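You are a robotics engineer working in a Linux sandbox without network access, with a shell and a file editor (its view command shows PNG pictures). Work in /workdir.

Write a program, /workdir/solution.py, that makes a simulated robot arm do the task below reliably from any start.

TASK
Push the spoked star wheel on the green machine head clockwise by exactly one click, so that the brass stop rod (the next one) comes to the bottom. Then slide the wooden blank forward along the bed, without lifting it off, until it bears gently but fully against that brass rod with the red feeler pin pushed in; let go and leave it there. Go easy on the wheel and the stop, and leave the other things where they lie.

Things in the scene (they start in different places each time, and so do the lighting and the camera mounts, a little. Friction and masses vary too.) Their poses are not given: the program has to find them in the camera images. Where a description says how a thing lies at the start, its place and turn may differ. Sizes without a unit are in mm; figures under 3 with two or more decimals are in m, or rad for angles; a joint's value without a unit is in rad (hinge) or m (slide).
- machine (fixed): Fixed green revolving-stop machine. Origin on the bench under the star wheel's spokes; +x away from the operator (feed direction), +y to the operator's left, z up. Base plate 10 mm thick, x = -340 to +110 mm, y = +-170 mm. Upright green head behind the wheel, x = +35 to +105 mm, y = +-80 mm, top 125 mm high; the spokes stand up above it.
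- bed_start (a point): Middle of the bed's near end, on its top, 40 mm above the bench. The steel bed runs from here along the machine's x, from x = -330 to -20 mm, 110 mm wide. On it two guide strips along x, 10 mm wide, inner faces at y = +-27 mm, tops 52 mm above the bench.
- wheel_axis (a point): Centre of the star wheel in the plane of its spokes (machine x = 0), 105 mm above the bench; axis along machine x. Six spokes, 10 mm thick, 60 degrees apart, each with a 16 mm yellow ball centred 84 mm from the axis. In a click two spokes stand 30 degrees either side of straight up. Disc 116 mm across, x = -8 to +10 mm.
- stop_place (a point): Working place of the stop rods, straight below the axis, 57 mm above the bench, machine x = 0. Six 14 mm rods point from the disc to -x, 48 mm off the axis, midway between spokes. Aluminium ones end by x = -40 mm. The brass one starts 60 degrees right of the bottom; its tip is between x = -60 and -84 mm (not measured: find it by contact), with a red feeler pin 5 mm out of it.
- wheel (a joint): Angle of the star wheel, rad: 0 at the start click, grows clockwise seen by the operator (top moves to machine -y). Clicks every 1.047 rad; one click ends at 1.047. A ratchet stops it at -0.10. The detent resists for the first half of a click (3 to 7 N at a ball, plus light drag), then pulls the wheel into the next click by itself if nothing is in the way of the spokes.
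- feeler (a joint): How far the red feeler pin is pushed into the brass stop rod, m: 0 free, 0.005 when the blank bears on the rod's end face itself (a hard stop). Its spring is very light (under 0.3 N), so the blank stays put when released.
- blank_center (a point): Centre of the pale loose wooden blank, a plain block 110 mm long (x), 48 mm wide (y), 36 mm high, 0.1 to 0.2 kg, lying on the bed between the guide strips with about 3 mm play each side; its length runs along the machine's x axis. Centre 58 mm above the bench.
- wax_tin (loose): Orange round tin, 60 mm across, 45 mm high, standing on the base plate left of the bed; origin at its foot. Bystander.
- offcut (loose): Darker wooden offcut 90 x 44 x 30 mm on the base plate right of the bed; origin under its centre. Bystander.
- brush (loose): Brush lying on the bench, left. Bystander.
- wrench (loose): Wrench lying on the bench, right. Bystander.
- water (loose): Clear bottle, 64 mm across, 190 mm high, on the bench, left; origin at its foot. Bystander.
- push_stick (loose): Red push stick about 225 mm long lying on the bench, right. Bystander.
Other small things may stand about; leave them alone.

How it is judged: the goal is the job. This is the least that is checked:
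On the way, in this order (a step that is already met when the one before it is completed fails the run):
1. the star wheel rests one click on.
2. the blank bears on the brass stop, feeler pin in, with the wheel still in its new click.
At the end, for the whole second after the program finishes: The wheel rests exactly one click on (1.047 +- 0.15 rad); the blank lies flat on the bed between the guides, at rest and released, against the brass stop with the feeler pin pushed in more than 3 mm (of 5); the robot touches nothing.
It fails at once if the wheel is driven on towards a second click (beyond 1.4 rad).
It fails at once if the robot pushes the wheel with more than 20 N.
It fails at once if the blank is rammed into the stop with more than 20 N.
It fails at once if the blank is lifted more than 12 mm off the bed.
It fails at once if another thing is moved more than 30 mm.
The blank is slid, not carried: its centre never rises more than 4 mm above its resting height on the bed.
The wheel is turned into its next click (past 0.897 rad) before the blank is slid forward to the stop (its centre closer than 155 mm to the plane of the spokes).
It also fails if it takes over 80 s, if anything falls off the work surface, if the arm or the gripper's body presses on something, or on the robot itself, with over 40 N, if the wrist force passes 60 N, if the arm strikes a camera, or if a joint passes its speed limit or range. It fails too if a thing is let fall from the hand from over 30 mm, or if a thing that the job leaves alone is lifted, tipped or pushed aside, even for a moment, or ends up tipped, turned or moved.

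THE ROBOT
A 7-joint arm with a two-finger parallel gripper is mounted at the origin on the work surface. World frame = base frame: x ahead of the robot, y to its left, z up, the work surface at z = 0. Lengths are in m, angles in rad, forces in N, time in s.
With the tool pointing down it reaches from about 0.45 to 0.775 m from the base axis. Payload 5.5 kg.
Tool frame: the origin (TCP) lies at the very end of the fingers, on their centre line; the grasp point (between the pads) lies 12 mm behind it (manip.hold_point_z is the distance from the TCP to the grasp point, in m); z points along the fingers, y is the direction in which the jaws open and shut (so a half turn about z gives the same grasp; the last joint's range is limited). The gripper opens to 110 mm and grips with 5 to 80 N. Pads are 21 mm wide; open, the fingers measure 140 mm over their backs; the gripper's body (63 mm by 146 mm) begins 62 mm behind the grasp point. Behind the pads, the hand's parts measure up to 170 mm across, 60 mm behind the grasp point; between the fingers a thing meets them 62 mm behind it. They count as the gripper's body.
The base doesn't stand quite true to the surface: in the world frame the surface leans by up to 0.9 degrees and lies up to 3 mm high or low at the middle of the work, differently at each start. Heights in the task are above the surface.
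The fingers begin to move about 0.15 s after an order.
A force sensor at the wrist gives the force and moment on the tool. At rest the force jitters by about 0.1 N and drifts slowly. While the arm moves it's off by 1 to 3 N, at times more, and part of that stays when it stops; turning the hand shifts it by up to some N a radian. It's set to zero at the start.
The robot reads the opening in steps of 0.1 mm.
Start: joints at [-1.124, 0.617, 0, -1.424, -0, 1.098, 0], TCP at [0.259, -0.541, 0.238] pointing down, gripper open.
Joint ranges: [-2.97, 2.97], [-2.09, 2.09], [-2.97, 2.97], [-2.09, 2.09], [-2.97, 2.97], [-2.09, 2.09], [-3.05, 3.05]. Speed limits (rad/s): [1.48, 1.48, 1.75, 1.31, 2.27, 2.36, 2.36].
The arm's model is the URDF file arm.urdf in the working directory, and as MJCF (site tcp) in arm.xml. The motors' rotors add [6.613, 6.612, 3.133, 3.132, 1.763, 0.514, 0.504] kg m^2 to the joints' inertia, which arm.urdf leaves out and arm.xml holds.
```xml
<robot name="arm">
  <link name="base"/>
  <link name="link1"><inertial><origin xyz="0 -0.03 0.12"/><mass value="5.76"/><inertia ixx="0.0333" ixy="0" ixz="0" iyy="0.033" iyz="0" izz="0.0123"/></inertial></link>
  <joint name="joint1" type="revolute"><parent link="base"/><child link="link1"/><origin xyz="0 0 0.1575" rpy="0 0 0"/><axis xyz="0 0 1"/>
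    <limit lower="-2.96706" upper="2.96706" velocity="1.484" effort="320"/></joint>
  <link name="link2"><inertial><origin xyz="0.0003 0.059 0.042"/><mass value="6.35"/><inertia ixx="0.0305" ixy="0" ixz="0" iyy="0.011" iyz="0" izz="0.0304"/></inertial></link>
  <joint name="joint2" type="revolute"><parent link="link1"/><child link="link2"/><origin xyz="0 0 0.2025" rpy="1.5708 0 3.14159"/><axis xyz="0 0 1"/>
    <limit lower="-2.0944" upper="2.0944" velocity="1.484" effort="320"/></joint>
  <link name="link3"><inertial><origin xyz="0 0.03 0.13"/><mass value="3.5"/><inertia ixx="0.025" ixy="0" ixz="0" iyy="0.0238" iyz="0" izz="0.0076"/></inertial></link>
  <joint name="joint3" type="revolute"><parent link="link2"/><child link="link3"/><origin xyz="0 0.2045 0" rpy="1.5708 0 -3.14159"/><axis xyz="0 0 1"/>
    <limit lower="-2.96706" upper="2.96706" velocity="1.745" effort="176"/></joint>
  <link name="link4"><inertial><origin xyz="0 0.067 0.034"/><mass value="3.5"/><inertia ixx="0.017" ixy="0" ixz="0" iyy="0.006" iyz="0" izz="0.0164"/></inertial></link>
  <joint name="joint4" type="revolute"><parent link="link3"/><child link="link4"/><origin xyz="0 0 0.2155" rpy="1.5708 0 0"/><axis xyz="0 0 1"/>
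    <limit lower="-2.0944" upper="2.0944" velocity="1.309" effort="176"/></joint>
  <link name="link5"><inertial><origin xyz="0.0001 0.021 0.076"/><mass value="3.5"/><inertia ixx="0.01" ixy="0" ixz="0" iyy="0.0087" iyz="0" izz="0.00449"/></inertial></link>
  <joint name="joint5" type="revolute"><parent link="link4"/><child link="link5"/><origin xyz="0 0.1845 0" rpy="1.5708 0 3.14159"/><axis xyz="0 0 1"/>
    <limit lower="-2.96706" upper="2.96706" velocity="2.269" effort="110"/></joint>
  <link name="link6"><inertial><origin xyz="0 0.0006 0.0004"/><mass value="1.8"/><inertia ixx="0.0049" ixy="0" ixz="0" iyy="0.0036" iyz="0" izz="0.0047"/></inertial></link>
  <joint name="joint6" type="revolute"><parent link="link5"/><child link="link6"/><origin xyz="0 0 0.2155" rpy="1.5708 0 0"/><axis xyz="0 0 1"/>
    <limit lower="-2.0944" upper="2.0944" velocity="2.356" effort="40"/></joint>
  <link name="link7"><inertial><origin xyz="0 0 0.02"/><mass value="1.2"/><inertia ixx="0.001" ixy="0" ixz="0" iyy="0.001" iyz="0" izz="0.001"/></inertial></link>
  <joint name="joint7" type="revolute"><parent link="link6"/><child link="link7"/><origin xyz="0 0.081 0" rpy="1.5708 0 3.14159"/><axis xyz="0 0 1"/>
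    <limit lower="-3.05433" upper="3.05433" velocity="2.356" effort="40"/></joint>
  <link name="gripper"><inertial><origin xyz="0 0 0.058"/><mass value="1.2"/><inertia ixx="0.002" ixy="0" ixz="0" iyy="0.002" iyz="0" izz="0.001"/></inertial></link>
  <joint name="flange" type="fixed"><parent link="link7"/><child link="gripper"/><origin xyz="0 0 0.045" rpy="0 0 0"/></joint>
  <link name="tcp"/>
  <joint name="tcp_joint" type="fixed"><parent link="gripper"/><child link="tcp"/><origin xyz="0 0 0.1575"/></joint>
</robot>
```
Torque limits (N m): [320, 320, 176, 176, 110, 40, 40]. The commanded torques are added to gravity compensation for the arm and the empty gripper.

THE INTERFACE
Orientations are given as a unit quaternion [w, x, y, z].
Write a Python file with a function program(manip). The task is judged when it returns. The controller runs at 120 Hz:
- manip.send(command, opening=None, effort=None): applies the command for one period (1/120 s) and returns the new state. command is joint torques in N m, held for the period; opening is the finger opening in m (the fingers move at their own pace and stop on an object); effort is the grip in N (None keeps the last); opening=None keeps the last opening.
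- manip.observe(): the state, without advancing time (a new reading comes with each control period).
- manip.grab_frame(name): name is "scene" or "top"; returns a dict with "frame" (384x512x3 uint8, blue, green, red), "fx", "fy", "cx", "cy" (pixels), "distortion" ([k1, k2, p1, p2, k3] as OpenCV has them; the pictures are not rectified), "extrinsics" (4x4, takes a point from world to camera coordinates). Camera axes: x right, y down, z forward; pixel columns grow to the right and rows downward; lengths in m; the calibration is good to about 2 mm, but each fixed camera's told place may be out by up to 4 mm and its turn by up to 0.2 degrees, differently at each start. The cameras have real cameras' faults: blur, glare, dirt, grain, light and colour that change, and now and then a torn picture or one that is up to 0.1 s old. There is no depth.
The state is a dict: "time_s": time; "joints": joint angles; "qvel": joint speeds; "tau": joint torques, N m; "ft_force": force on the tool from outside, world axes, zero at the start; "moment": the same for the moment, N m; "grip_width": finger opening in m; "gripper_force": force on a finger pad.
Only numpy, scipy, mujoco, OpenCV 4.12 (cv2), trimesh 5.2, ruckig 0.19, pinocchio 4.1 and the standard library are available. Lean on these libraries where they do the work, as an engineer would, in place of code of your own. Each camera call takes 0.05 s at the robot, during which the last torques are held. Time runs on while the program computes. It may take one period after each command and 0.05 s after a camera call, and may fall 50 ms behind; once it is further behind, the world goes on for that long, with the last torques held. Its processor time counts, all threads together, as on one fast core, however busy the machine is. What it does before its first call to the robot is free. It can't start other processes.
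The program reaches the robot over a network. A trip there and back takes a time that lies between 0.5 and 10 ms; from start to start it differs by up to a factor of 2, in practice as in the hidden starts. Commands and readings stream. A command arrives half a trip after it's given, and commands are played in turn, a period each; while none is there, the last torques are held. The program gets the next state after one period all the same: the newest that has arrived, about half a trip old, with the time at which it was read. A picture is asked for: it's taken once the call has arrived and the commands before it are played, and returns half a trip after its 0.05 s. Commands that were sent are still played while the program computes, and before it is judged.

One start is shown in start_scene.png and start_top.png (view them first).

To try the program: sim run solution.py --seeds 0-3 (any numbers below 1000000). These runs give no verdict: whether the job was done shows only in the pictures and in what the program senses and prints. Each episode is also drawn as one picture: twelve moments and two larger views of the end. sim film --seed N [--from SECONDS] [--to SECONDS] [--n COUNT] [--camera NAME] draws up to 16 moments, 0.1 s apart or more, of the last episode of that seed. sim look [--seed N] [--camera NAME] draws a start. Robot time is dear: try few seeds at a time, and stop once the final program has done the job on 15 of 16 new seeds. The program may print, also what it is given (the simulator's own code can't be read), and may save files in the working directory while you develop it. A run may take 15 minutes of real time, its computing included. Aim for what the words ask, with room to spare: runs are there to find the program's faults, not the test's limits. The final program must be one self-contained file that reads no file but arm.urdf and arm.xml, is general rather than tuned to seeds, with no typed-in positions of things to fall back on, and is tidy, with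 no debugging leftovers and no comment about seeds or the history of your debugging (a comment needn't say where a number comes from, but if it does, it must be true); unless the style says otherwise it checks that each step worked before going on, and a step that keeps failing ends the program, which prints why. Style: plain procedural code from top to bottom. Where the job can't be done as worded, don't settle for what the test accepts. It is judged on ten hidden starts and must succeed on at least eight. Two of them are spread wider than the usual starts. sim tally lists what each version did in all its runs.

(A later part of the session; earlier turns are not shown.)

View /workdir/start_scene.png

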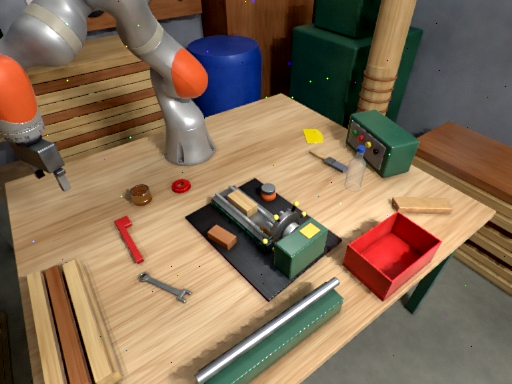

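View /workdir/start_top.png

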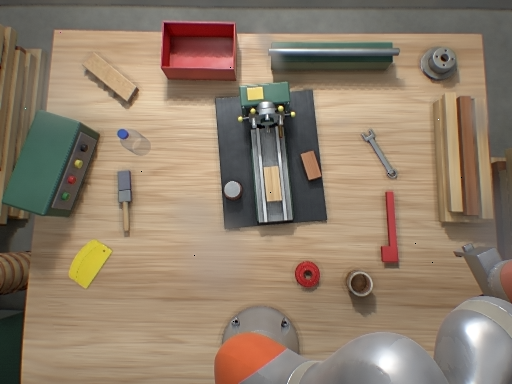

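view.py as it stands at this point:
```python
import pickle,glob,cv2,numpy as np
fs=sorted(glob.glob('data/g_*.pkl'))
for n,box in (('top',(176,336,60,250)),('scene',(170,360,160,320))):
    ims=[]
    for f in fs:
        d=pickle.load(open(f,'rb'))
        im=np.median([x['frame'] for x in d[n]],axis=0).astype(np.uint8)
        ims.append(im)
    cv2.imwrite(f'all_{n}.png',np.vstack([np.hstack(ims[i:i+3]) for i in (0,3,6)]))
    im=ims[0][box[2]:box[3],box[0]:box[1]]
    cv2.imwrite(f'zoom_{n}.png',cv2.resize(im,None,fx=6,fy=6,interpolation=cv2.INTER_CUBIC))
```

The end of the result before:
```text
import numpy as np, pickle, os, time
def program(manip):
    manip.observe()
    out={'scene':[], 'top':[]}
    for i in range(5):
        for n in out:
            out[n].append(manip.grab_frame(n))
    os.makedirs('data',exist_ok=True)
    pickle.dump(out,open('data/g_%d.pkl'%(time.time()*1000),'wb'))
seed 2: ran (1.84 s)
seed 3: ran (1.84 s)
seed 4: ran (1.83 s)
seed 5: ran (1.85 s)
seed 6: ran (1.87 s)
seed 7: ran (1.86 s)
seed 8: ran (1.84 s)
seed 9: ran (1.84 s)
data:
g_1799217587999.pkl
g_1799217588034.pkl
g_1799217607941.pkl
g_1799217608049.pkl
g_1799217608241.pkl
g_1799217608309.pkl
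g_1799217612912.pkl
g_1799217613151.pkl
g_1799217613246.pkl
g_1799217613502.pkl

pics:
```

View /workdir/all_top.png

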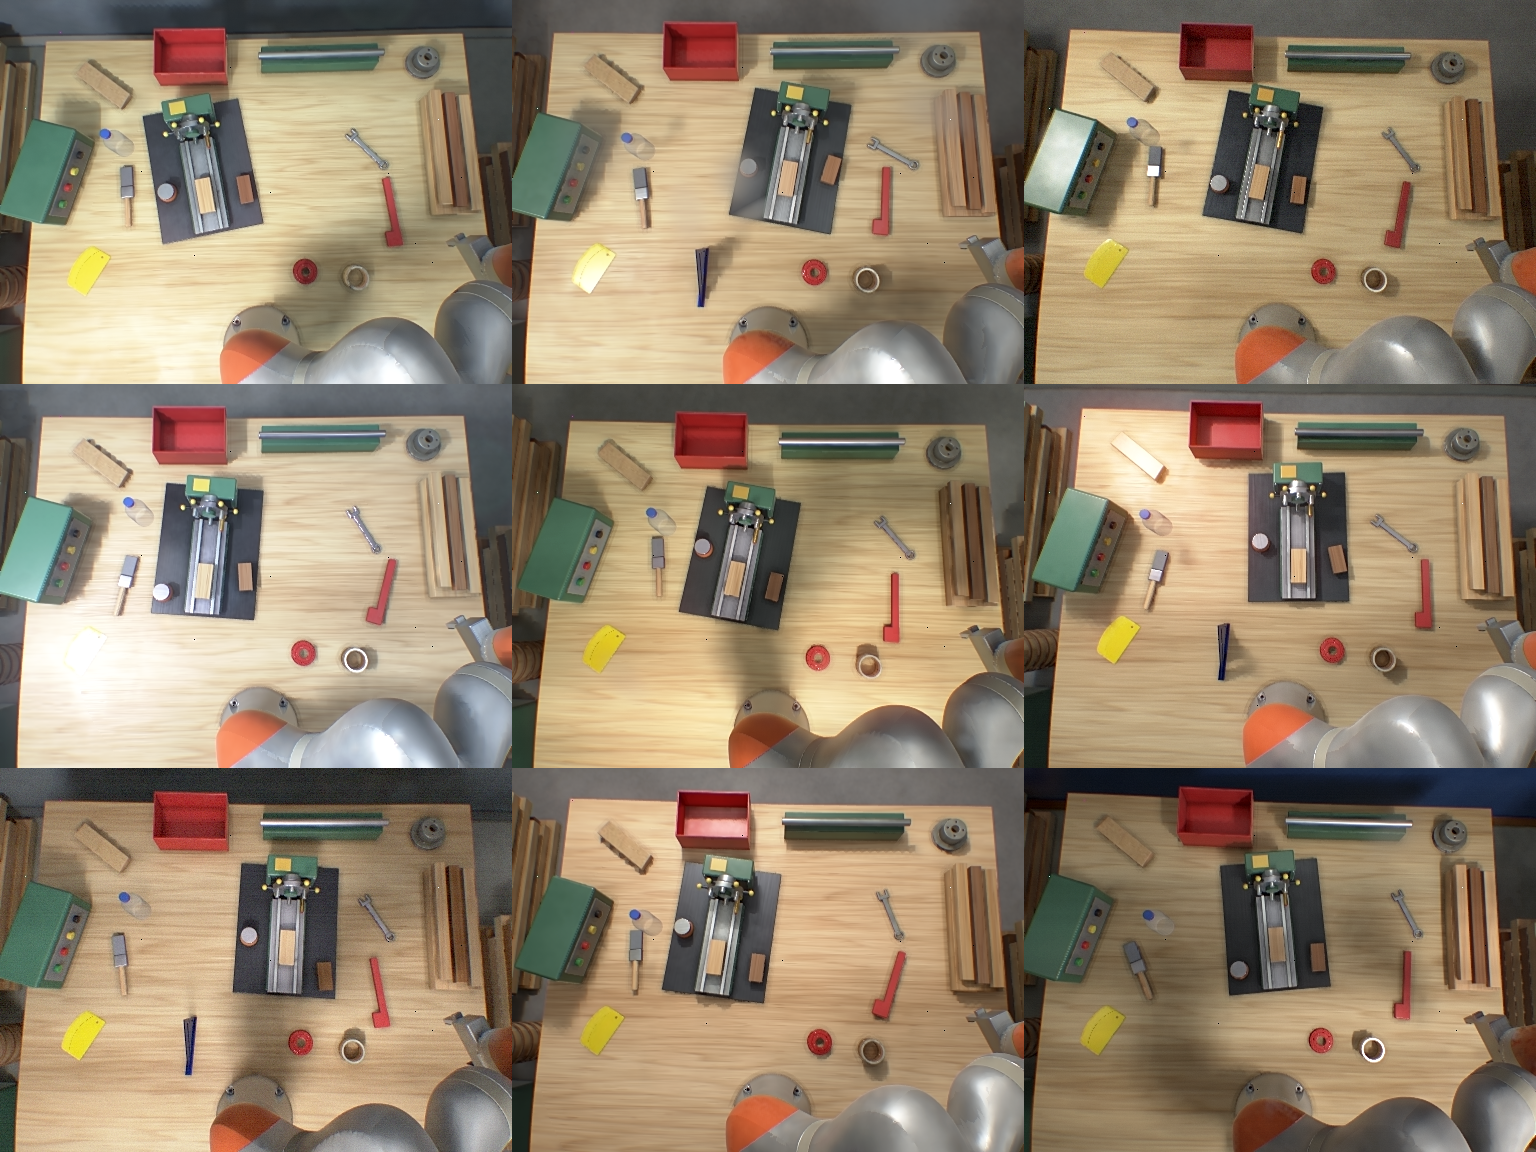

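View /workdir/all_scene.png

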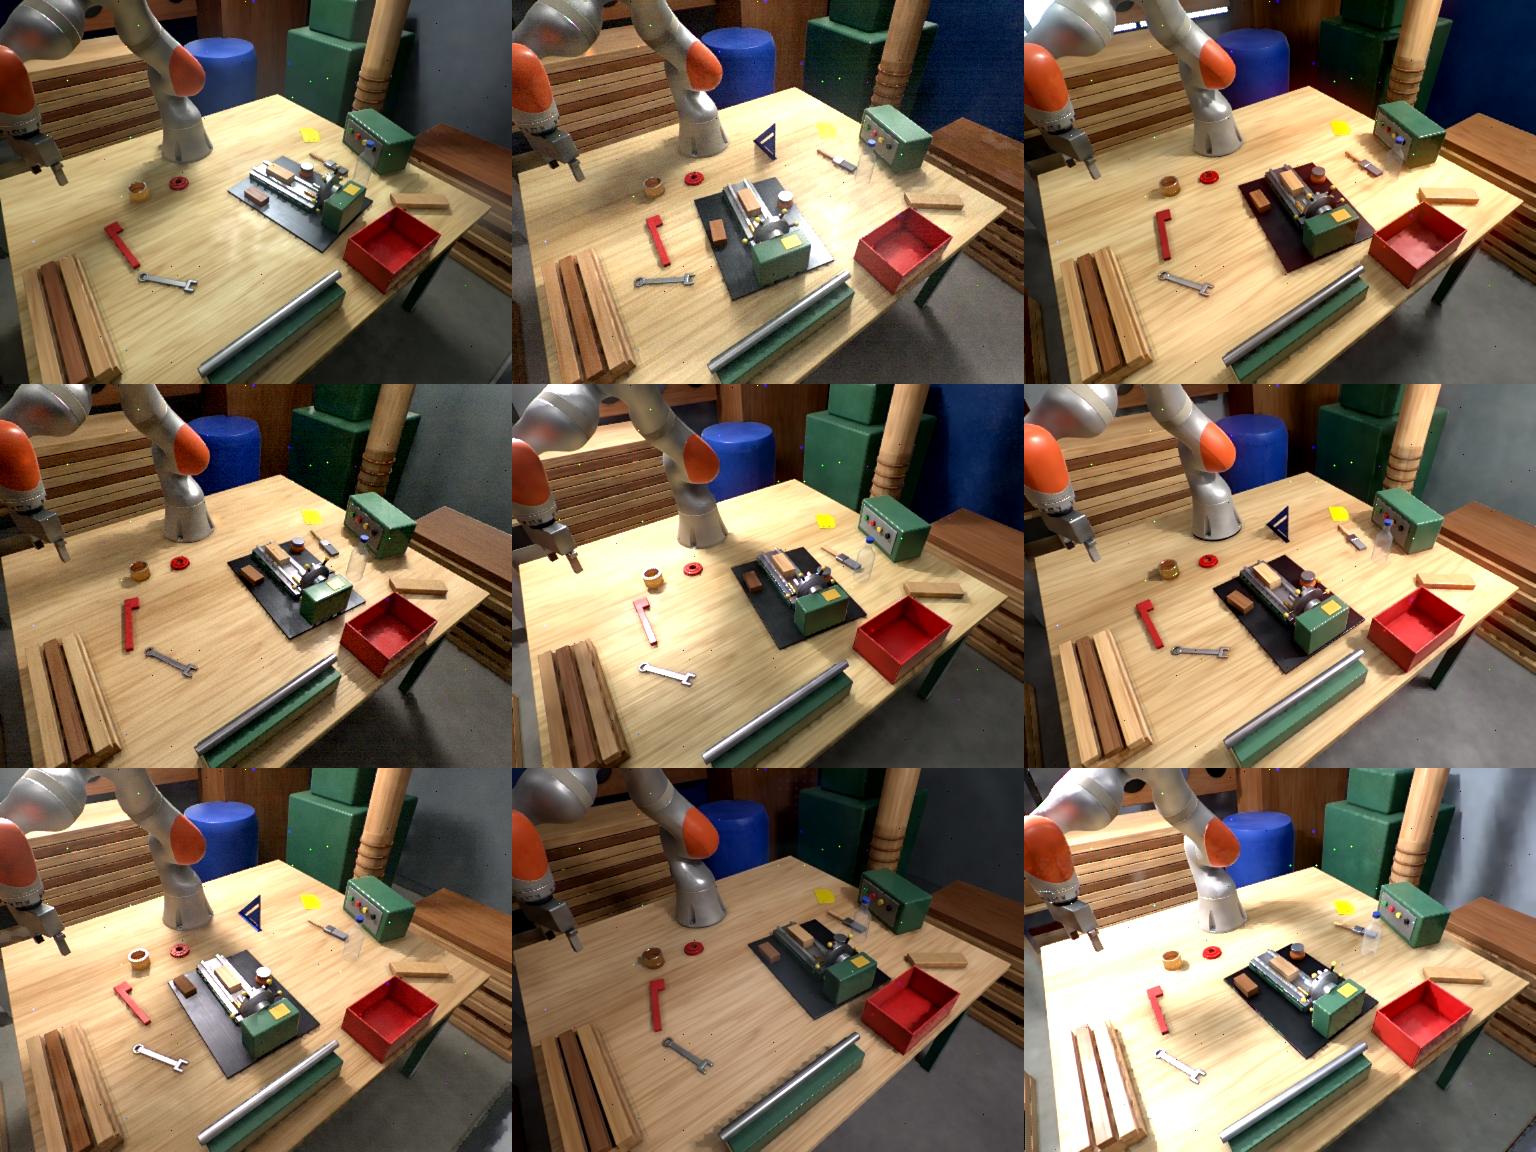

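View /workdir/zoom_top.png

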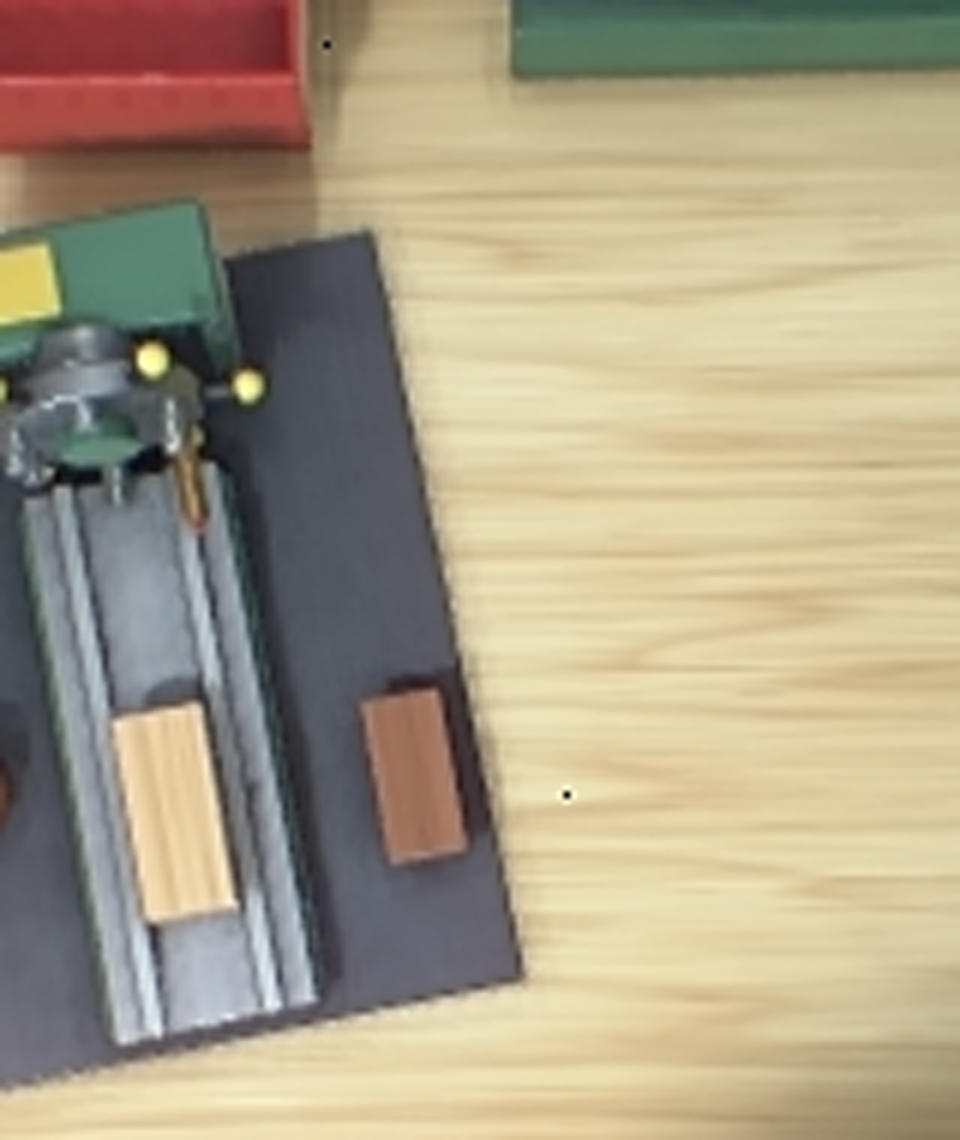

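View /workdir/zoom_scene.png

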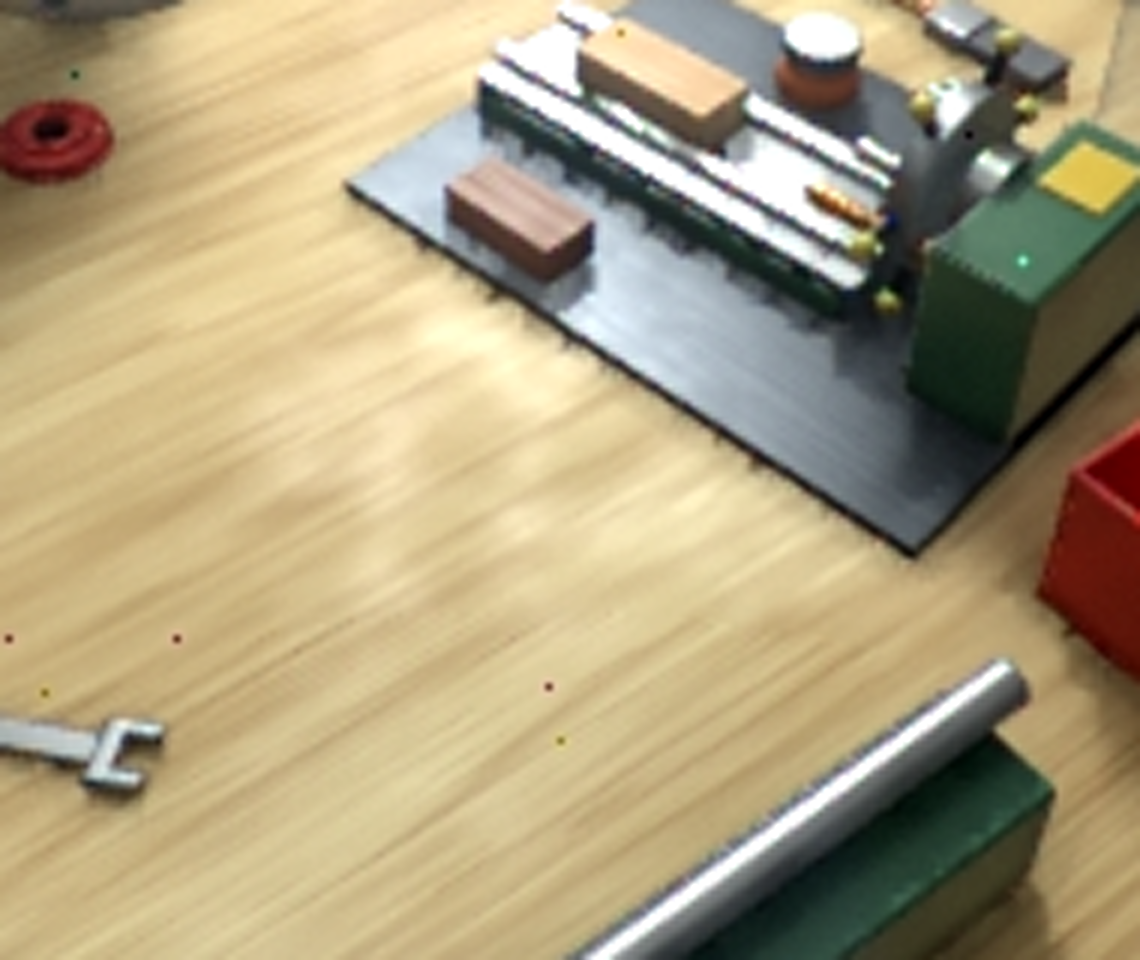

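```bash
cd /workdir; cat > vis.py <<'E'
import cv2
import numpy as np
from scipy.ndimage import map_coordinates
from scipy.optimize import least_squares

PLATE_X, PLATE_Y, PLATE_TOP = (-0.340, 0.110), 0.170, 0.010
AXIS_Z, BALL_ORBIT, BALL_RADIUS = 0.105, 0.084, 0.008
ROD_ORBIT = 0.048
CLICK = np.pi / 3
BLANK_LENGTH, BLANK_WIDTH, BLANK_TOP = 0.110, 0.048, 0.076

def to_world(pose, points):
    c, s = np.cos(pose[2]), np.sin(pose[2])
    return np.asarray(points) @ np.array([[c, s, 0], [-s, c, 0], [0, 0, 1]]) + [pose[0], pose[1], 0]

def on_wheel(angle, radius, x=0.0):
    return np.stack(np.broadcast_arrays(x, -radius * np.sin(angle), AXIS_Z + radius * np.cos(angle)), -1)

def project(view, points):
    cam = points @ view["extrinsics"][:3, :3].T + view["extrinsics"][:3, 3]
    x, y = cam[..., 0] / cam[..., 2], cam[..., 1] / cam[..., 2]
    k1, k2, p1, p2, k3 = view["distortion"]
    r2 = x * x + y * y
    radial = 1 + r2 * (k1 + r2 * (k2 + r2 * k3))
    u = x * radial + 2 * p1 * x * y + p2 * (r2 + 2 * x * x)
    v = y * radial + 2 * p2 * x * y + p1 * (r2 + 2 * y * y)
    return np.stack([view["fx"] * u + view["cx"], view["fy"] * v + view["cy"]], -1)

def plan_view(view, pose, xs, ys, z):
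    """The picture resampled on a level grid of the frame `pose`; rows follow xs, columns ys."""
    grid = np.stack(np.broadcast_arrays(xs[:, None], ys[None, :], z), -1)
    pixels = project(view, to_world(pose, grid)).astype(np.float32)
    return cv2.remap(view["frame"], pixels, None, cv2.INTER_LINEAR, borderMode=cv2.BORDER_REPLICATE)

def find_plate(view):
    step = 0.005
    xs, ys = np.arange(0.05, 1.15, step), np.arange(-0.65, 0.65, step)
    red = np.sqrt(plan_view(view, (0, 0, 0), xs, ys, PLATE_TOP)[..., 2])
    half = 62
    a, b = np.mgrid[-half:half + 1, -half:half + 1] * step
    best = (-np.inf,)
    for yaw in np.radians(np.arange(-45, 46, 2.0)):
        u, v = a * np.cos(yaw) + b * np.sin(yaw), b * np.cos(yaw) - a * np.sin(yaw)
        outside = np.maximum(np.abs(u) - np.ptp(PLATE_X) / 2, np.abs(v) - PLATE_Y)
        rim, border = (outside > 0) & (outside < 0.025), (outside < 0) & (outside > -0.025)
        kernel = (rim / rim.sum() - border / border.sum()).astype(np.float32)
        _, score, _, (j, i) = cv2.minMaxLoc(cv2.filter2D(red, -1, kernel))
        if score > best[0]:
            best = (score, xs[i] - np.mean(PLATE_X) * np.cos(yaw), ys[j] - np.mean(PLATE_X) * np.sin(yaw), yaw)
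    return np.array(best[1:]), best[0]

def plate_edges(view, pose):
    t = np.linspace(0.05, 0.95, 20)
    corners = np.array([[PLATE_X[0], -PLATE_Y, PLATE_TOP], [PLATE_X[1], -PLATE_Y, PLATE_TOP], [PLATE_X[1], PLATE_Y, PLATE_TOP], [PLATE_X[0], PLATE_Y, PLATE_TOP]])
    return corners

def find_balls(view, pose, reach):
    frame = view["frame"]
    yellow = np.minimum(frame[..., 1], frame[..., 2]) - 0.5*frame[..., 0]
    blob = cv2.GaussianBlur(yellow, (0, 0), 1.4) - cv2.GaussianBlur(yellow, (0, 0), 3.0)
    balls = on_wheel(np.radians([-90, -30, 30, 90]), BALL_ORBIT)
    d = np.arange(-reach, reach + 0.01, 0.1)
    out=[]
    for ball, (u, v) in zip(balls, project(view, to_world(pose, balls))):
        V,U=np.meshgrid(v+d,u+d,indexing='ij')
        patch = map_coordinates(blob, [V,U], order=3)
        i, j = np.unravel_index(patch.argmax(), patch.shape)
        out.append((u+d[j],v+d[i],patch[i,j]))
    return balls,np.array(out)
E
cat > t1.py <<'E'
import pickle,glob,time
from vis import *
np.set_printoptions(precision=2,suppress=True,linewidth=200)
ims=[];sc=[]
for f in sorted(glob.glob('data/g_*.pkl')):
    d=pickle.load(open(f,'rb'))
    v,s=[dict(d[n][0],frame=np.median([x['frame'] for x in d[n]],axis=0).astype(np.float32)) for n in ('top','scene')]
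    t=time.process_time();p,score=find_plate(v);t=time.process_time()-t
    balls,o=find_balls(v,p,4)
    r=least_squares(lambda p:(project(v,to_world(p,balls))-o[:,:2]).ravel(),p)
    print(p*[1e3,1e3,57.3],round(score,1),round(t,2),(r.x-p)*[1e3,1e3,57.3],o[:,2],r.fun)
    b2,o2=find_balls(s,r.x,3); print('     scene',(o2[:,:2]-project(s,to_world(r.x,balls))).ravel(),o2[:,2])
    ims.append(plan_view(v,r.x,np.arange(.12,-.35,-.001),np.arange(.12,-.12,-.001),.076))
    u=project(s,to_world(r.x,[0,0,.1])).astype(int)
    sc.append(cv2.resize(s['frame'][u[1]-35:u[1]+35,u[0]-40:u[0]+40],None,fx=4,fy=4,interpolation=cv2.INTER_CUBIC))
cv2.imwrite('o.png',cv2.resize(np.vstack([np.hstack(ims[:5]),np.hstack(ims[5:10])]),None,fx=1.3,fy=1.3))
cv2.imwrite('o2.png',np.vstack([np.hstack(sc[:5]),np.hstack(sc[5:10])]))
E
python t1.py
```

View /workdir/o.png

View /workdir/o2.png

```text
[677.89 221.94  11.  ] 4.2 0.13 [ 3.7  -2.32 -0.77] [58.21 58.96 63.52 60.87] [ 0.18 -0.26 -0.05  0.24 -0.01  0.19 -0.13 -0.19]
     scene [ 3.   3.  -0.1  0.1  3.   3.  -1.   1.3] [19.14 15.18 23.77 26.38]
[ 707.89 -101.94  -11.  ] 3.7 0.13 [ 4.18 -0.08 -0.32] [55.9  54.18 60.46 55.89] [ 0.34  0.    0.02  0.09 -0.22 -0.07 -0.13 -0.03]
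     scene [-0.9 -3.  -1.9 -3.  -1.7 -3.  -1.7 -3. ] [12.46 35.92 40.91 52.25]
[708.58  37.01  -9.  ] 5.0 0.13 [ 3.48 -1.52 -0.52] [46.64 41.3  52.29 39.98] [ 0.24  0.06  0.04  0.01 -0.11 -0.06 -0.17  0.  ]
     scene [-1.1 -2.3 -1.1 -2.4 -1.  -2.  -1.5 -2. ] [35.79 32.17 46.67 34.45]
[679.56 149.98  -5.  ] 4.3 0.13 [ 1.87  1.47 -0.17] [57.64 57.37 61.71 61.07] [ 0.35 -0.03  0.02  0.07 -0.29  0.05 -0.07 -0.08]
     scene [-2.9 -3.  -3.  -2.2 -0.4 -1.1 -0.4  3. ] [17.39 21.93 28.87 23.2 ]
[668.58  92.01  -9.  ] 4.1 0.14 [ 0.17  0.01 -0.62] [51.47 56.81 53.8  48.07] [ 0.25 -0.12  0.13  0.2  -0.13  0.09 -0.25 -0.18]
     scene [ 0.9 -2.1  0.2 -2.7  0.1 -2.5 -0.4 -2.3] [23.75 30.05 43.83 40.8 ]
[714.98 -27.99   1.  ] 4.0 0.14 [3.3  1.87 0.85] [42.8  44.68 50.42 47.22] [ 0.05  0.08  0.21 -0.05 -0.   -0.15 -0.28  0.14]
     scene [ 0.1 -0.9 -0.1 -1.6  0.  -1.3  0.4 -0.9] [43.02 28.59 58.96 60.69]
[ 709.84 -111.02   -3.  ] 4.2 0.14 [ 0.98 -0.39  0.15] [59.75 56.66 61.24 51.11] [ 0.12 -0.13  0.13  0.12 -0.07  0.15 -0.18 -0.16]
     scene [ 0.4 -1.2  0.6 -0.8  0.2 -1.   0.6 -1.5] [48.63 48.73 26.35 35.61]
[684.56 169.98  -5.  ] 3.8 0.14 [11.37 -4.56 -1.41] [37.94 48.75 49.2  53.51] [ 0.52  0.05 -0.05  0.04 -0.3  -0.03 -0.15 -0.05]
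     scene [ 1.1 -2.6  0.5 -2.4  0.1 -2.1  0.4 -1.9] [21.03 26.62 49.78 41.69]
[714.14  29.01   7.  ] 3.9 0.14 [ 2.61 -3.37 -0.56] [42.08 51.09 52.89 42.24] [ 0.16 -0.1   0.03  0.07 -0.06  0.13 -0.12 -0.11]
     scene [0.9 0.2 1.  1.1 0.8 0.8 1.3 1.4] [38.67 32.17 54.5  53.9 ]
[ 669.14 -160.99    7.  ] 4.6 0.14 [ 2.97  1.46 -0.67] [58.23 48.76 62.6  58.95] [-0.03 -0.17  0.36  0.12  0.1   0.13 -0.45 -0.08]
     scene [-1.1 -2.4 -1.4 -2.1 -0.4 -3.  -1.1 -2.8] [30.92 39.1  33.71 50.92]
[ WARN:0@2.814] global loadsave.cpp:1063 imwrite_ Unsupported depth image for selected encoder is fallbacked to CV_8U.
```

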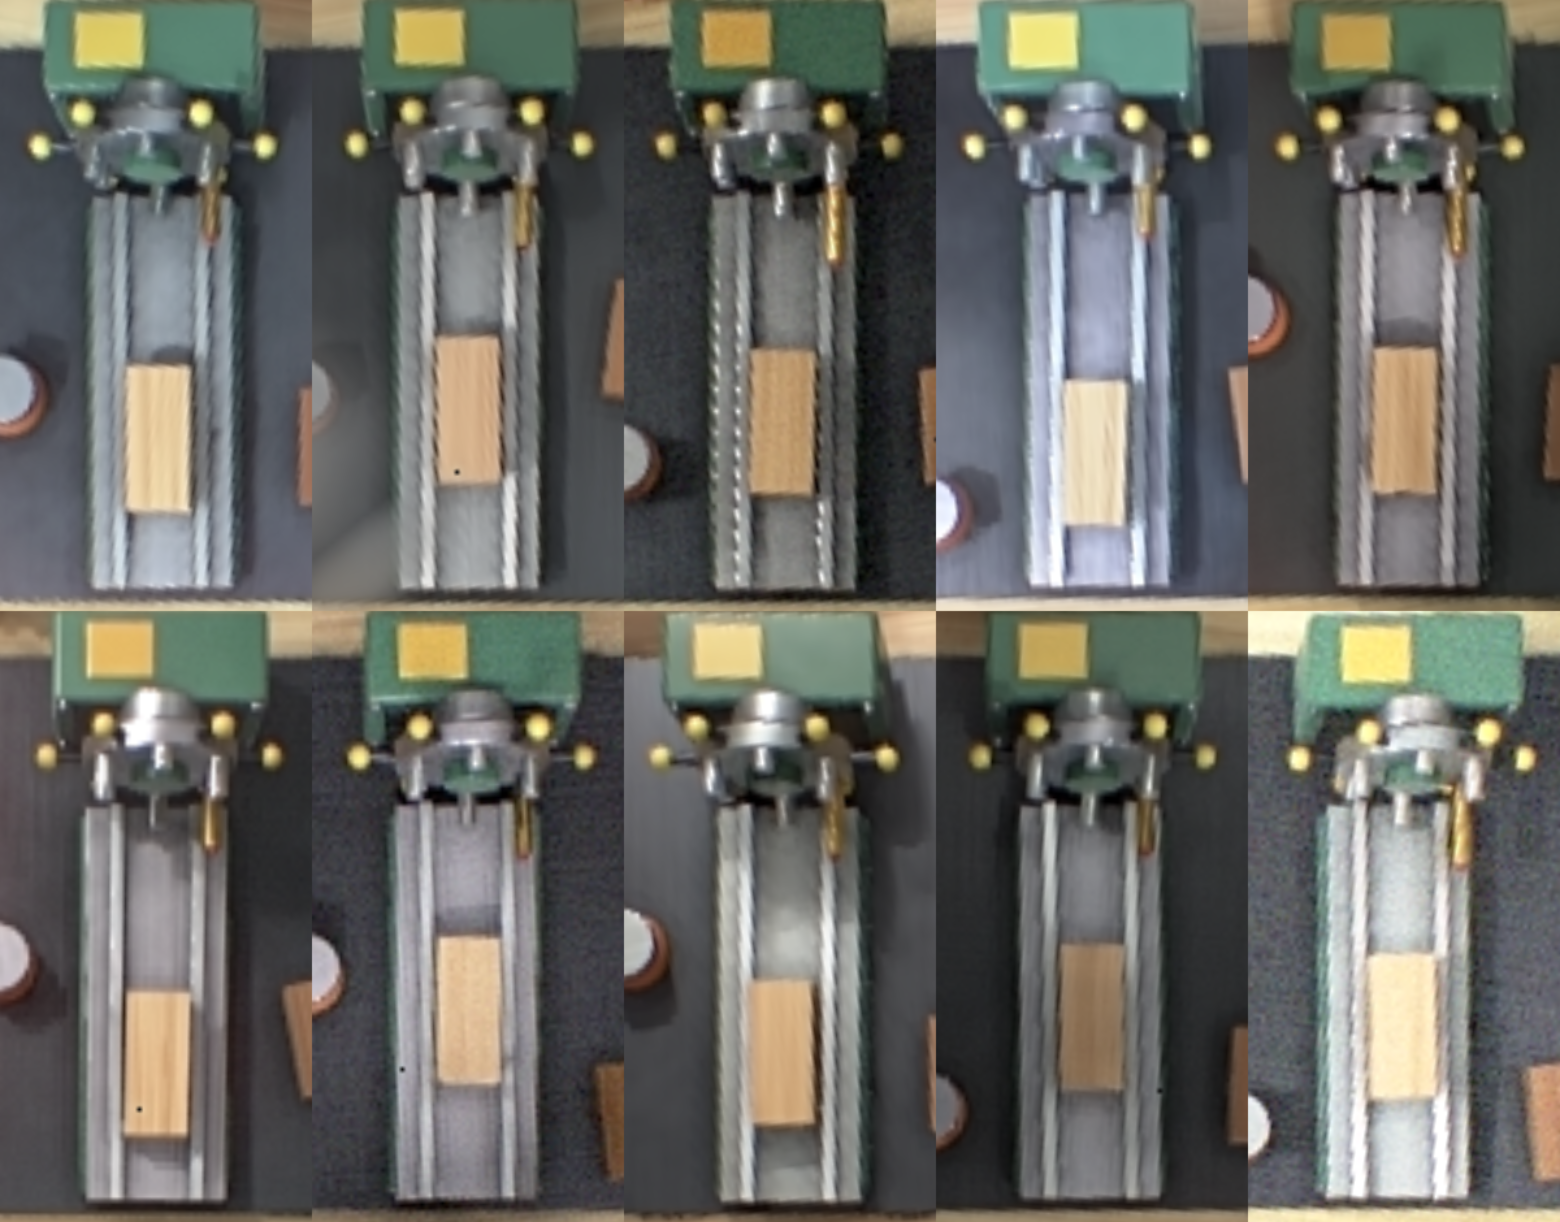

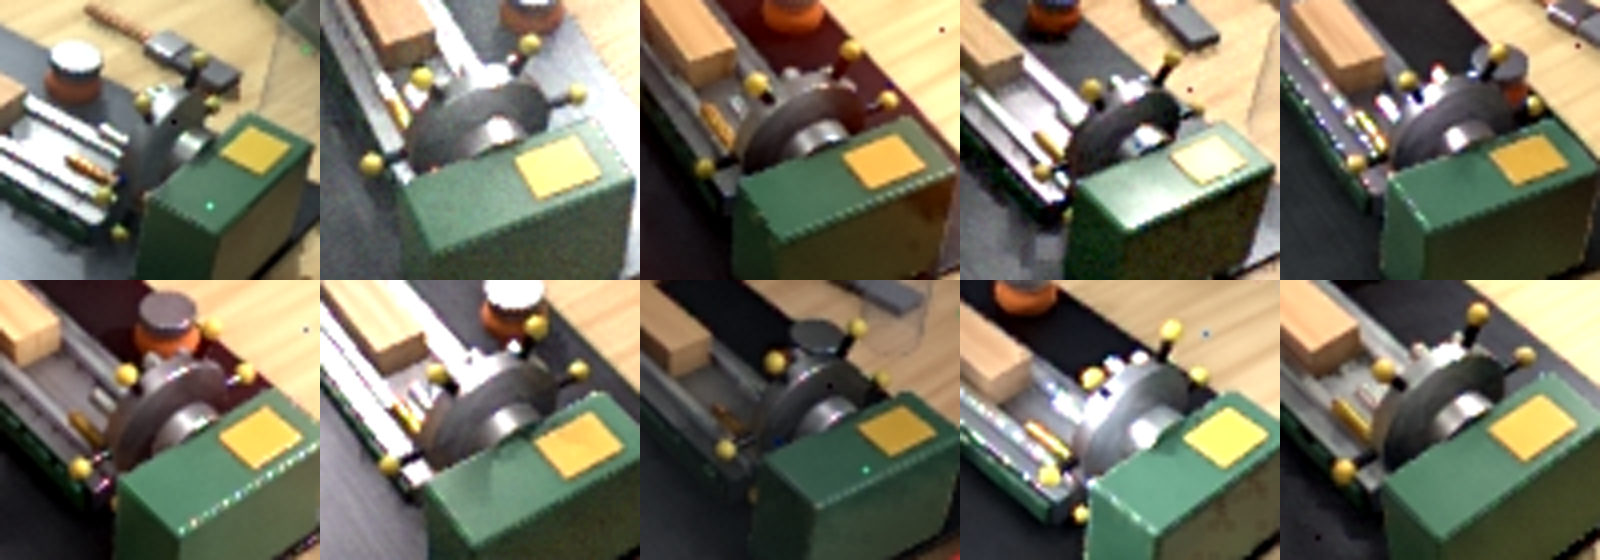

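```bash
cd /workdir; cat > solution.py <<'E'
"""Index the star wheel by one click, then slide the blank against the brass stop.

The top camera finds the machine and the blank and checks each result. Both pushes
are made with the shut fingers and are watched by the wrist force sensor.
A machine pose is (x, y, yaw) in the world. Units are m, rad, N and s.
"""
import cv2
import mujoco
import numpy as np
import ruckig
from scipy.ndimage import map_coordinates
from scipy.optimize import least_squares
from scipy.spatial.transform import Rotation

# The machine and the blank, in the machine's frame.
PLATE_X, PLATE_Y, PLATE_TOP = (-0.340, 0.110), 0.170, 0.010
AXIS_Z, BALL_ORBIT, BALL_RADIUS, ROD_ORBIT = 0.105, 0.084, 0.008, 0.048
CLICK = np.pi / 3
STOP_X, STOP_Z, FEELER = (-0.084, -0.060), 0.057, 0.005
BED_START = -0.330
BLANK_LENGTH, BLANK_WIDTH, BLANK_TOP = 0.110, 0.048, 0.076

# The arm.
DT = 1 / 120
HALF_PAD = 0.0105
WRIST_TO_TCP = 0.2835
WRIST_REACH = (0.44, 0.75)          # comfortable distances of the wrist from the base axis
IK_JOINTS = [0, 1, 3, 4, 5, 6]      # joint 3 stays put, which keeps the elbow up
BANDWIDTH = np.array([25, 25, 25, 25, 30, 35, 35.0])
TRAVEL_Z = 0.255
SIGHT_ERROR = 0.015                 # allowance for the error of what the camera locates

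# Forces at which a move is broken off.
BUMP_FORCE, WHEEL_FORCE, STOP_FORCE = 10.0, 13.0, 5.0
TRIES = 3

cv2.setNumThreads(1)
MODEL = mujoco.MjModel.from_xml_path("arm.xml")
MODEL.opt.gravity[:] = 0            # the robot compensates gravity itself
DATA = mujoco.MjData(MODEL)


class Failure(Exception):
    """A step that did not work; the message says why."""


# ---------------------------------------------------------------- geometry

def to_world(machine, points):
    turn = Rotation.from_euler("z", machine[2]).as_matrix()
    return np.asarray(points) @ turn.T + [machine[0], machine[1], 0]


def to_machine(machine, points):
    turn = Rotation.from_euler("z", machine[2]).as_matrix()
    return (np.asarray(points) - [machine[0], machine[1], 0]) @ turn


def on_wheel(angle, radius, x=0.0):
    """Point of the wheel, at an angle counted clockwise from straight up."""
    return np.stack(np.broadcast_arrays(x, -radius * np.sin(angle), AXIS_Z + radius * np.cos(angle)), -1)


# ---------------------------------------------------------------- vision

def project(view, points):
    """Pixels at which world points appear."""
    turn, shift = view["extrinsics"][:3, :3], view["extrinsics"][:3, 3]
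    lens = np.array([[view["fx"], 0, view["cx"]], [0, view["fy"], view["cy"]], [0, 0, 1]])
    pixels, _ = cv2.projectPoints(points.reshape(-1, 3), cv2.Rodrigues(turn)[0], shift, lens,
                                  np.asarray(view["distortion"], float))
    return pixels.reshape(*points.shape[:-1], 2)


def plan_view(view, machine, xs, ys, z):
    """The picture resampled on a level grid in the machine's frame; rows follow xs."""
    grid = np.stack(np.broadcast_arrays(xs[:, None], ys[None, :], z), -1)
    pixels = project(view, to_world(machine, grid)).astype(np.float32)
    return cv2.remap(view["frame"], pixels, None, cv2.INTER_LINEAR, borderMode=cv2.BORDER_REPLICATE)


def warmth(image):
    """Red over blue, independent of brightness: high on wood and brass, low on steel."""
    return (image[..., 2] - image[..., 0]) / (image[..., 2] + image[..., 0] + 20)


def find_plate(view):
    """Rough machine pose: the base plate is a dark rectangle on the pale bench."""
    step = 0.005
    xs, ys = np.arange(0.1, 1.1, step), np.arange(-0.65, 0.65, step)
    red = np.sqrt(plan_view(view, (0, 0, 0), xs, ys, PLATE_TOP)[..., 2])
    dx, dy = np.mgrid[-64:65, -64:65] * step
    best_score, best = -np.inf, None
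    for yaw in np.radians(np.arange(-50, 50, 1.5)):
        c, s = np.cos(yaw), np.sin(yaw)
        outside = np.maximum(np.abs(c * dx + s * dy) - np.ptp(PLATE_X) / 2, np.abs(c * dy - s * dx) - PLATE_Y)
        bench, plate = (outside > 0) & (outside < 0.02), (outside < 0) & (outside > -0.02)
        kernel = (bench / bench.sum() - plate / plate.sum()).astype(np.float32)
        _, score, _, (j, i) = cv2.minMaxLoc(cv2.filter2D(red, -1, kernel))
        if score > best_score:
            best_score, best = score, [xs[i] - c * np.mean(PLATE_X), ys[j] - s * np.mean(PLATE_X), yaw]
    return np.array(best)


def fit_balls(view, guess):
    """Machine pose from the four upper balls of a wheel in a click; one may be missing."""
    frame = view["frame"]
    yellow = np.minimum(frame[..., 1], frame[..., 2]) - 0.5 * frame[..., 0]
    spots = cv2.GaussianBlur(yellow, (0, 0), 1.4) - cv2.GaussianBlur(yellow, (0, 0), 3.0)
    balls = on_wheel(np.array([-1.5, -0.5, 0.5, 1.5]) * CLICK, BALL_ORBIT)

    def brightest(pixels, reach, step):
        """The common shift of the pixels that best puts them on spots, and that score."""
        shifts = np.mgrid[-reach:reach + step / 2:step, -reach:reach + step / 2:step].reshape(2, -1).T
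        tried = pixels[:, None] + shifts
        scores = map_coordinates(spots, [tried[..., 1], tried[..., 0]]).mean(0)
        return shifts[scores.argmax()], scores.max()

    pixels = project(view, to_world(guess, balls))
    pixels += brightest(pixels, 8, 0.5)[0]
    shifts, scores = map(np.array, zip(*[brightest(pixel[None], 2.5, 0.1) for pixel in pixels]))
    pixels += shifts
    seen = scores > max(8.0, 0.4 * np.median(scores))
    for keep in [seen] + [seen & (np.arange(4) != odd) for odd in np.argsort(scores)]:
        if keep.sum() >= 3:
            fit = least_squares(lambda pose: (project(view, to_world(pose, balls)) - pixels)[keep].ravel(), guess)
            if np.abs(fit.fun).max() < 1.0:
                return fit.x
    raise Failure("the yellow balls of a wheel resting in a click are not to be seen")


def find_blank(view, machine):
    """Machine x and y of the blank's centre: the warm rectangle on the grey bed."""
    step, rim = 0.001, 8
    xs, ys = np.arange(BED_START - 0.015, -0.030, step), np.arange(-0.044, 0.0445, step)
    image = warmth(plan_view(view, machine, xs, ys, BLANK_TOP))
    template = np.pad(np.ones((round(BLANK_LENGTH / step), round(BLANK_WIDTH / step)), np.float32), rim)
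    _, score, _, (j, i) = cv2.minMaxLoc(cv2.matchTemplate(image, template, cv2.TM_CCOEFF_NORMED))
    if score < 0.5:
        raise Failure("the blank is not to be seen on the bed")
    return np.array([xs[i], ys[j]]) + (np.array(template.shape) - 1) * step / 2


def brass_rod_click(view, machine):
    """0 if the brass rod is in its start place, 1 if it is at the bottom."""
    xs, across = np.arange(-0.058, -0.041, 0.002), np.arange(-0.015, 0.0155, 0.001)
    contrasts = []
    for click in (0, 1):
        _, y, z = on_wheel((2 + click) * CLICK, ROD_ORBIT)
        profile = warmth(plan_view(view, machine, xs, y + across, z)).mean(0)
        contrasts.append(profile[np.abs(across) < 0.005].mean() - profile[np.abs(across) > 0.010].mean())
    if max(contrasts) < max(0.04, 2 * min(contrasts)):
        raise Failure("the brass rod is seen neither in its start place nor at the bottom")
    return int(np.argmax(contrasts))


def look(arm, read):
    """Return read(view) for a median of top pictures, taking new ones if it fails."""
    for _ in range(TRIES):
        views = []
        for _ in range(5):
            hold(arm, 0.15)
            views.append(arm["manip"].grab_frame("top"))
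        hold(arm, 0.15)
        frame = np.median([view["frame"] for view in views], axis=0).astype(np.float32)
        try:
            return read(dict(views[0], frame=frame))
        except Failure as failure:
            last_failure = failure
    raise last_failure


def survey(view):
    """The machine's pose, the click the wheel rests in, and the blank's centre."""
    machine = fit_balls(view, find_plate(view))
    return machine, brass_rod_click(view, machine), find_blank(view, machine)


# ---------------------------------------------------------------- arm control

def tool_pose(joints):
    DATA.qpos[:] = joints
    mujoco.mj_kinematics(MODEL, DATA)
    return DATA.site_xpos[0].copy(), DATA.site_xmat[0].reshape(3, 3).copy()


def solve_ik(position, orientation, joints, rounds):
    joints, jacobian = joints.copy(), np.zeros((6, 7))
    for _ in range(rounds):
        at, turned = tool_pose(joints)
        mujoco.mj_comPos(MODEL, DATA)
        mujoco.mj_jacSite(MODEL, DATA, jacobian[:3], jacobian[3:], 0)
        error = np.r_[position - at, Rotation.from_matrix(orientation @ turned.T).as_rotvec()]
        change = np.linalg.solve(jacobian[:, IK_JOINTS], error)
        joints[IK_JOINTS] += change / max(1.0, np.abs(change).max() / 0.2)
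    if np.abs(error).max() > 0.005 or np.any(np.abs(joints) > MODEL.jnt_range[:, 1] - 0.02):
        raise Failure(f"the arm cannot reach {position.round(3)}")
    return joints


def hand_joints(machine, point, twist, joints, rounds=2):
    """Joints that put the fingertips on a machine point, the jaws `twist` from machine y.

    The fingers point down, leaning along the bed only as far as the arm's reach demands.
    """
    position = to_world(machine, point)
    radius = np.hypot(*position[:2])
    too_near, too_far = 0.01 * np.logaddexp(0, np.array([WRIST_REACH[0] - radius, radius - WRIST_REACH[1]]) / 0.01)
    lean = np.arcsin((too_near - too_far) / WRIST_TO_TCP)
    orientation = Rotation.from_euler("ZYZ", [machine[2], np.pi + lean, twist]).as_matrix()
    return solve_ik(position, orientation, joints, rounds)


def step(arm, target):
    """One period of computed-torque control towards the target joints."""
    state = arm["state"]
    speed = (target - arm["target"]) / DT
    acceleration = np.clip((speed - arm["speed"]) / DT, -6, 6)
    error = arm["target"] - state["joints"]
    arm["integral"] = np.clip(arm["integral"] + error * DT, -0.001, 0.001)
    DATA.qpos[:], DATA.qvel[:] = state["joints"], speed
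    DATA.qacc[:] = (acceleration + BANDWIDTH ** 2 * (error + 3 * arm["integral"])
                    + 1.6 * BANDWIDTH * (arm["speed"] - state["qvel"]))
    mujoco.mj_inverse(MODEL, DATA)
    arm.update(target=target, speed=speed, state=arm["manip"].send(DATA.qfrc_inverse.copy(), 0.0, 20.0))
    arm["forces"].append(arm["state"]["ft_force"])


def hold(arm, seconds):
    for _ in range(round(seconds / DT)):
        step(arm, arm["target"])


def force(arm, seconds=0.025):
    """The wrist force, averaged over the last moments."""
    return np.mean(arm["forces"][-round(seconds / DT):], axis=0)


def profile(start, goal, speed, acceleration):
    """Jerk-limited motion from rest to rest, one point for each period."""
    count = len(start)
    request, trajectory = ruckig.InputParameter(count), ruckig.Trajectory(count)
    request.current_position, request.target_position = list(start), list(goal)
    request.max_velocity, request.max_acceleration = [speed] * count, [acceleration] * count
    request.max_jerk = [6 * acceleration] * count
    request.synchronization = ruckig.Synchronization.Phase
    ruckig.Ruckig(count).calculate(request, trajectory)
    for time in np.arange(DT, trajectory.duration + DT, DT):
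        yield np.array(trajectory.at_time(time)[0])


def move_joints(arm, goal):
    for joints in profile(arm["target"], goal, 0.8, 1.5):
        step(arm, joints)
    hold(arm, 0.15)


def move_along(arm, machine, points, twist, speed, force_limit):
    """Lead the fingertips through machine points; True if the force limit ended the move early."""
    points = np.vstack([to_machine(machine, tool_pose(arm["target"])[0]), points])
    lengths = np.r_[0, np.cumsum(np.linalg.norm(np.diff(points, axis=0), axis=1))]
    unloaded = force(arm, 0.1)
    for distance, in profile([0.0], [lengths[-1]], speed, 0.4):
        point = [np.interp(distance, lengths, column) for column in points.T]
        step(arm, hand_joints(machine, point, twist, arm["target"]))
        if np.linalg.norm(force(arm) - unloaded) > force_limit:
            return True
    hold(arm, 0.15)
    return False


def fingertips(arm, machine):
    return to_machine(machine, tool_pose(arm["state"]["joints"])[0])


def come_down(arm, machine, point, twist):
    """Travel to above a machine point and lower the fingertips on to it."""
    above = [point[0], point[1], TRAVEL_Z]
    move_joints(arm, hand_joints(machine, above, twist, arm["target"], rounds=40))
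    if (move_along(arm, machine, point + [0, 0, 0.035], twist, 0.15, BUMP_FORCE)
            or move_along(arm, machine, point, twist, 0.03, BUMP_FORCE)):
        raise Failure("the fingers met something on the way down")


def go_clear(arm, machine, twist):
    """Lift the hand, then park the arm out of the camera's way."""
    x, y, _ = fingertips(arm, machine)
    move_along(arm, machine, [x, y, TRAVEL_Z], twist, 0.15, np.inf)
    move_joints(arm, arm["park"])


# ---------------------------------------------------------------- the job

def push_wheel(arm, machine):
    """Push the upper left ball over the top with the fingers' side; the detent does the rest."""
    twist = np.pi / 2
    path = on_wheel(np.radians(np.linspace(-30, 20, 50)), BALL_ORBIT) + [0, BALL_RADIUS + HALF_PAD, -0.010]
    come_down(arm, machine, path[0] + [0, SIGHT_ERROR, 0], twist)
    if move_along(arm, machine, path, twist, 0.025, WHEEL_FORCE):
        raise Failure("the wheel resists too hard")
    hold(arm, 0.3)
    go_clear(arm, machine, twist)


def push_blank(arm, machine, blank):
    """Push the blank's near end until it stops; return the machine x of its far end."""
    twist = 0.0

    def behind(far_end):
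        return np.array([far_end - BLANK_LENGTH - HALF_PAD, 0.0, STOP_Z])

    far_end = blank[0] + BLANK_LENGTH / 2
    come_down(arm, machine, behind(far_end - SIGHT_ERROR - 0.005), twist)
    if move_along(arm, machine, behind(max(far_end, STOP_X[0] - FEELER - SIGHT_ERROR)), twist, 0.03, BUMP_FORCE):
        raise Failure("the blank jams before the stop")
    if not move_along(arm, machine, behind(STOP_X[1] + SIGHT_ERROR), twist, 0.007, STOP_FORCE):
        raise Failure("no stop was felt")
    hold(arm, 0.4)
    reached = fingertips(arm, machine)
    move_along(arm, machine, reached - [0.015, 0, 0], twist, 0.02, np.inf)
    go_clear(arm, machine, twist)
    return reached[0] + HALF_PAD + BLANK_LENGTH


def program(manip):
    state = manip.observe()
    start = np.array(state["joints"])
    arm = {"manip": manip, "state": state, "park": start, "target": start, "speed": np.zeros(7),
           "integral": np.zeros(7), "forces": [state["ft_force"]]}
    try:
        machine, click, blank = look(arm, survey)
        print(machine, click, blank)
        push_wheel(arm, machine)
        m2, click, blank = look(arm, survey)
        print(m2, click, blank)
        if click == 1:
            print(push_blank(arm, machine, blank))
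        print(look(arm, lambda view: find_blank(view, machine)) + [0.055, 0])
    except Failure as failure:
        print("Gave up:", failure)
E
cat > wrap.txt <<'E'

_program = program
def program(manip):
    import pickle, time, os
    log, frames = [], []
    class M:
        def observe(s): return manip.observe()
        def send(s, *a):
            st = manip.send(*a); log.append((st, a[0], ARM[0]["target"])); return st
        def grab_frame(s, n):
            f = manip.grab_frame(n); frames.append(f); return f
    global step
    ARM=[None]; _step=step
    def step(arm,t):
        ARM[0]=arm; _step(arm,t)
    try: _program(M())
    finally:
        name='data/r_%d.pkl'%(time.time()*1000); print(name)
        pickle.dump((log,frames),open(name,'wb'))
E
cat > t2.py <<'E'
import pickle,glob,time
from solution import *
np.set_printoptions(precision=3,suppress=True,linewidth=200)
q0=np.array([-1.124, 0.617, 0, -1.424, -0, 1.098, 0])
print(tool_pose(q0))
for f in sorted(glob.glob('data/g_*.pkl')):
    d=pickle.load(open(f,'rb'))
    v=dict(d['top'][0],frame=np.median([x['frame'] for x in d['top']],axis=0).astype(np.float32))
    t=time.process_time();m,c,b=survey(v);print(m,c,b,time.process_time()-t)
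    print('   ',hand_joints(m,[0,.07,.255],np.pi/2,q0,40),hand_joints(m,[b[0]-.085,0,.057],0,q0,40),hand_joints(m,[b[0]-.085,0,.255],0,q0,40))
E
python t2.py; python -c "import matplotlib"
```

```text
(array([ 0.259, -0.541,  0.238]), array([[-0.432,  0.902,  0.001],
       [ 0.902,  0.432, -0.002],
       [-0.003,  0.   , -1.   ]]))
[0.682 0.22  0.179] 0 [-0.215 -0.001] 0.24118659199999992
    [ 0.408  0.922  0.    -0.838 -0.001  1.378  1.799] [ 0.396  0.652  0.    -2.006  0.03   0.557  0.19 ] [ 0.396  0.269  0.    -1.906  0.019  1.04   0.207]
[ 0.712 -0.102 -0.198] 0 [-0.194 -0.002] 0.23122062
    [-0.046  0.916  0.    -0.849 -0.     1.373  1.723] [-0.109  0.658  0.    -1.988  0.004  0.519  0.085] [-0.109  0.281  0.    -1.887  0.002  0.997  0.088]
[ 0.712  0.035 -0.166] 0 [-0.206 -0.004] 0.22528883600000005
    [ 0.144  0.929  0.    -0.825 -0.002  1.383  1.881] [ 0.185  0.654  0.    -1.999  0.027  0.526  0.327] [ 0.185  0.273  0.    -1.898  0.016  1.007  0.342]
[ 0.681  0.151 -0.09 ] 0 [-0.227 -0.002] 0.2376412510000001
    [ 0.311  0.904  0.    -0.87  -0.001  1.365  1.973] [ 0.417  0.649  0.    -2.018  0.093  0.567  0.427] [ 0.417  0.261  0.    -1.918  0.057  1.053  0.477]
[ 0.669  0.092 -0.17 ] 0 [-0.203 -0.003] 0.23815620299999996
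    [ 0.232  0.839  0.    -0.99  -0.     1.313  1.973] [ 0.315  0.649  0.    -2.018  0.094  0.574  0.403] [ 0.315  0.262  0.    -1.919  0.059  1.06   0.454]
[ 0.718 -0.026  0.032] 0 [-0.231  0.003] 0.23168900000000026
    [ 0.061  0.89   0.    -0.897 -0.     1.353  1.6  ] [-0.079  0.655  0.    -2.008 -0.025  0.608 -0.089] [-0.079  0.27   0.    -1.91  -0.016  1.091 -0.103]
[ 0.711 -0.112 -0.05 ] 0 [-0.185  0.002] 0.22455678300000015
    [-0.058  0.884  0.    -0.907  0.     1.349  1.563] [-0.218  0.667  0.    -1.967 -0.003  0.517 -0.165] [-0.218  0.295  0.    -1.868 -0.002  0.988 -0.167]
[ 0.696  0.165 -0.116] 0 [-0.223 -0.006] 0.21973248400000012
    [ 0.324  0.959  0.    -0.769 -0.006  1.401  2.012] [ 0.467  0.655  0.    -1.994  0.03   0.515  0.556] [ 0.467  0.276  0.    -1.894  0.018  0.994  0.573]
[0.717 0.026 0.112] 0 [-0.191  0.003] 0.21654547400000013
    [ 0.134  0.884  0.    -0.908 -0.     1.348  1.592] [-0.01   0.659  0.    -1.985 -0.005  0.518 -0.118] [-0.01   0.283  0.    -1.885 -0.003  0.995 -0.121]
[ 0.672 -0.16   0.11 ] 0 [-0.199 -0.003] 0.2244083370000003
    [-0.135  0.764  0.    -1.125  0.     1.253  1.326] [-0.443  0.653  0.    -2.001 -0.04   0.52  -0.519] [-0.443  0.272  0.    -1.9   -0.023  1.002 -0.54 ]
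Traceback (most recent call last):
  File "<string>", line 1, in <module>
    import matplotlib
ModuleNotFoundError: No module named 'matplotlib'
```

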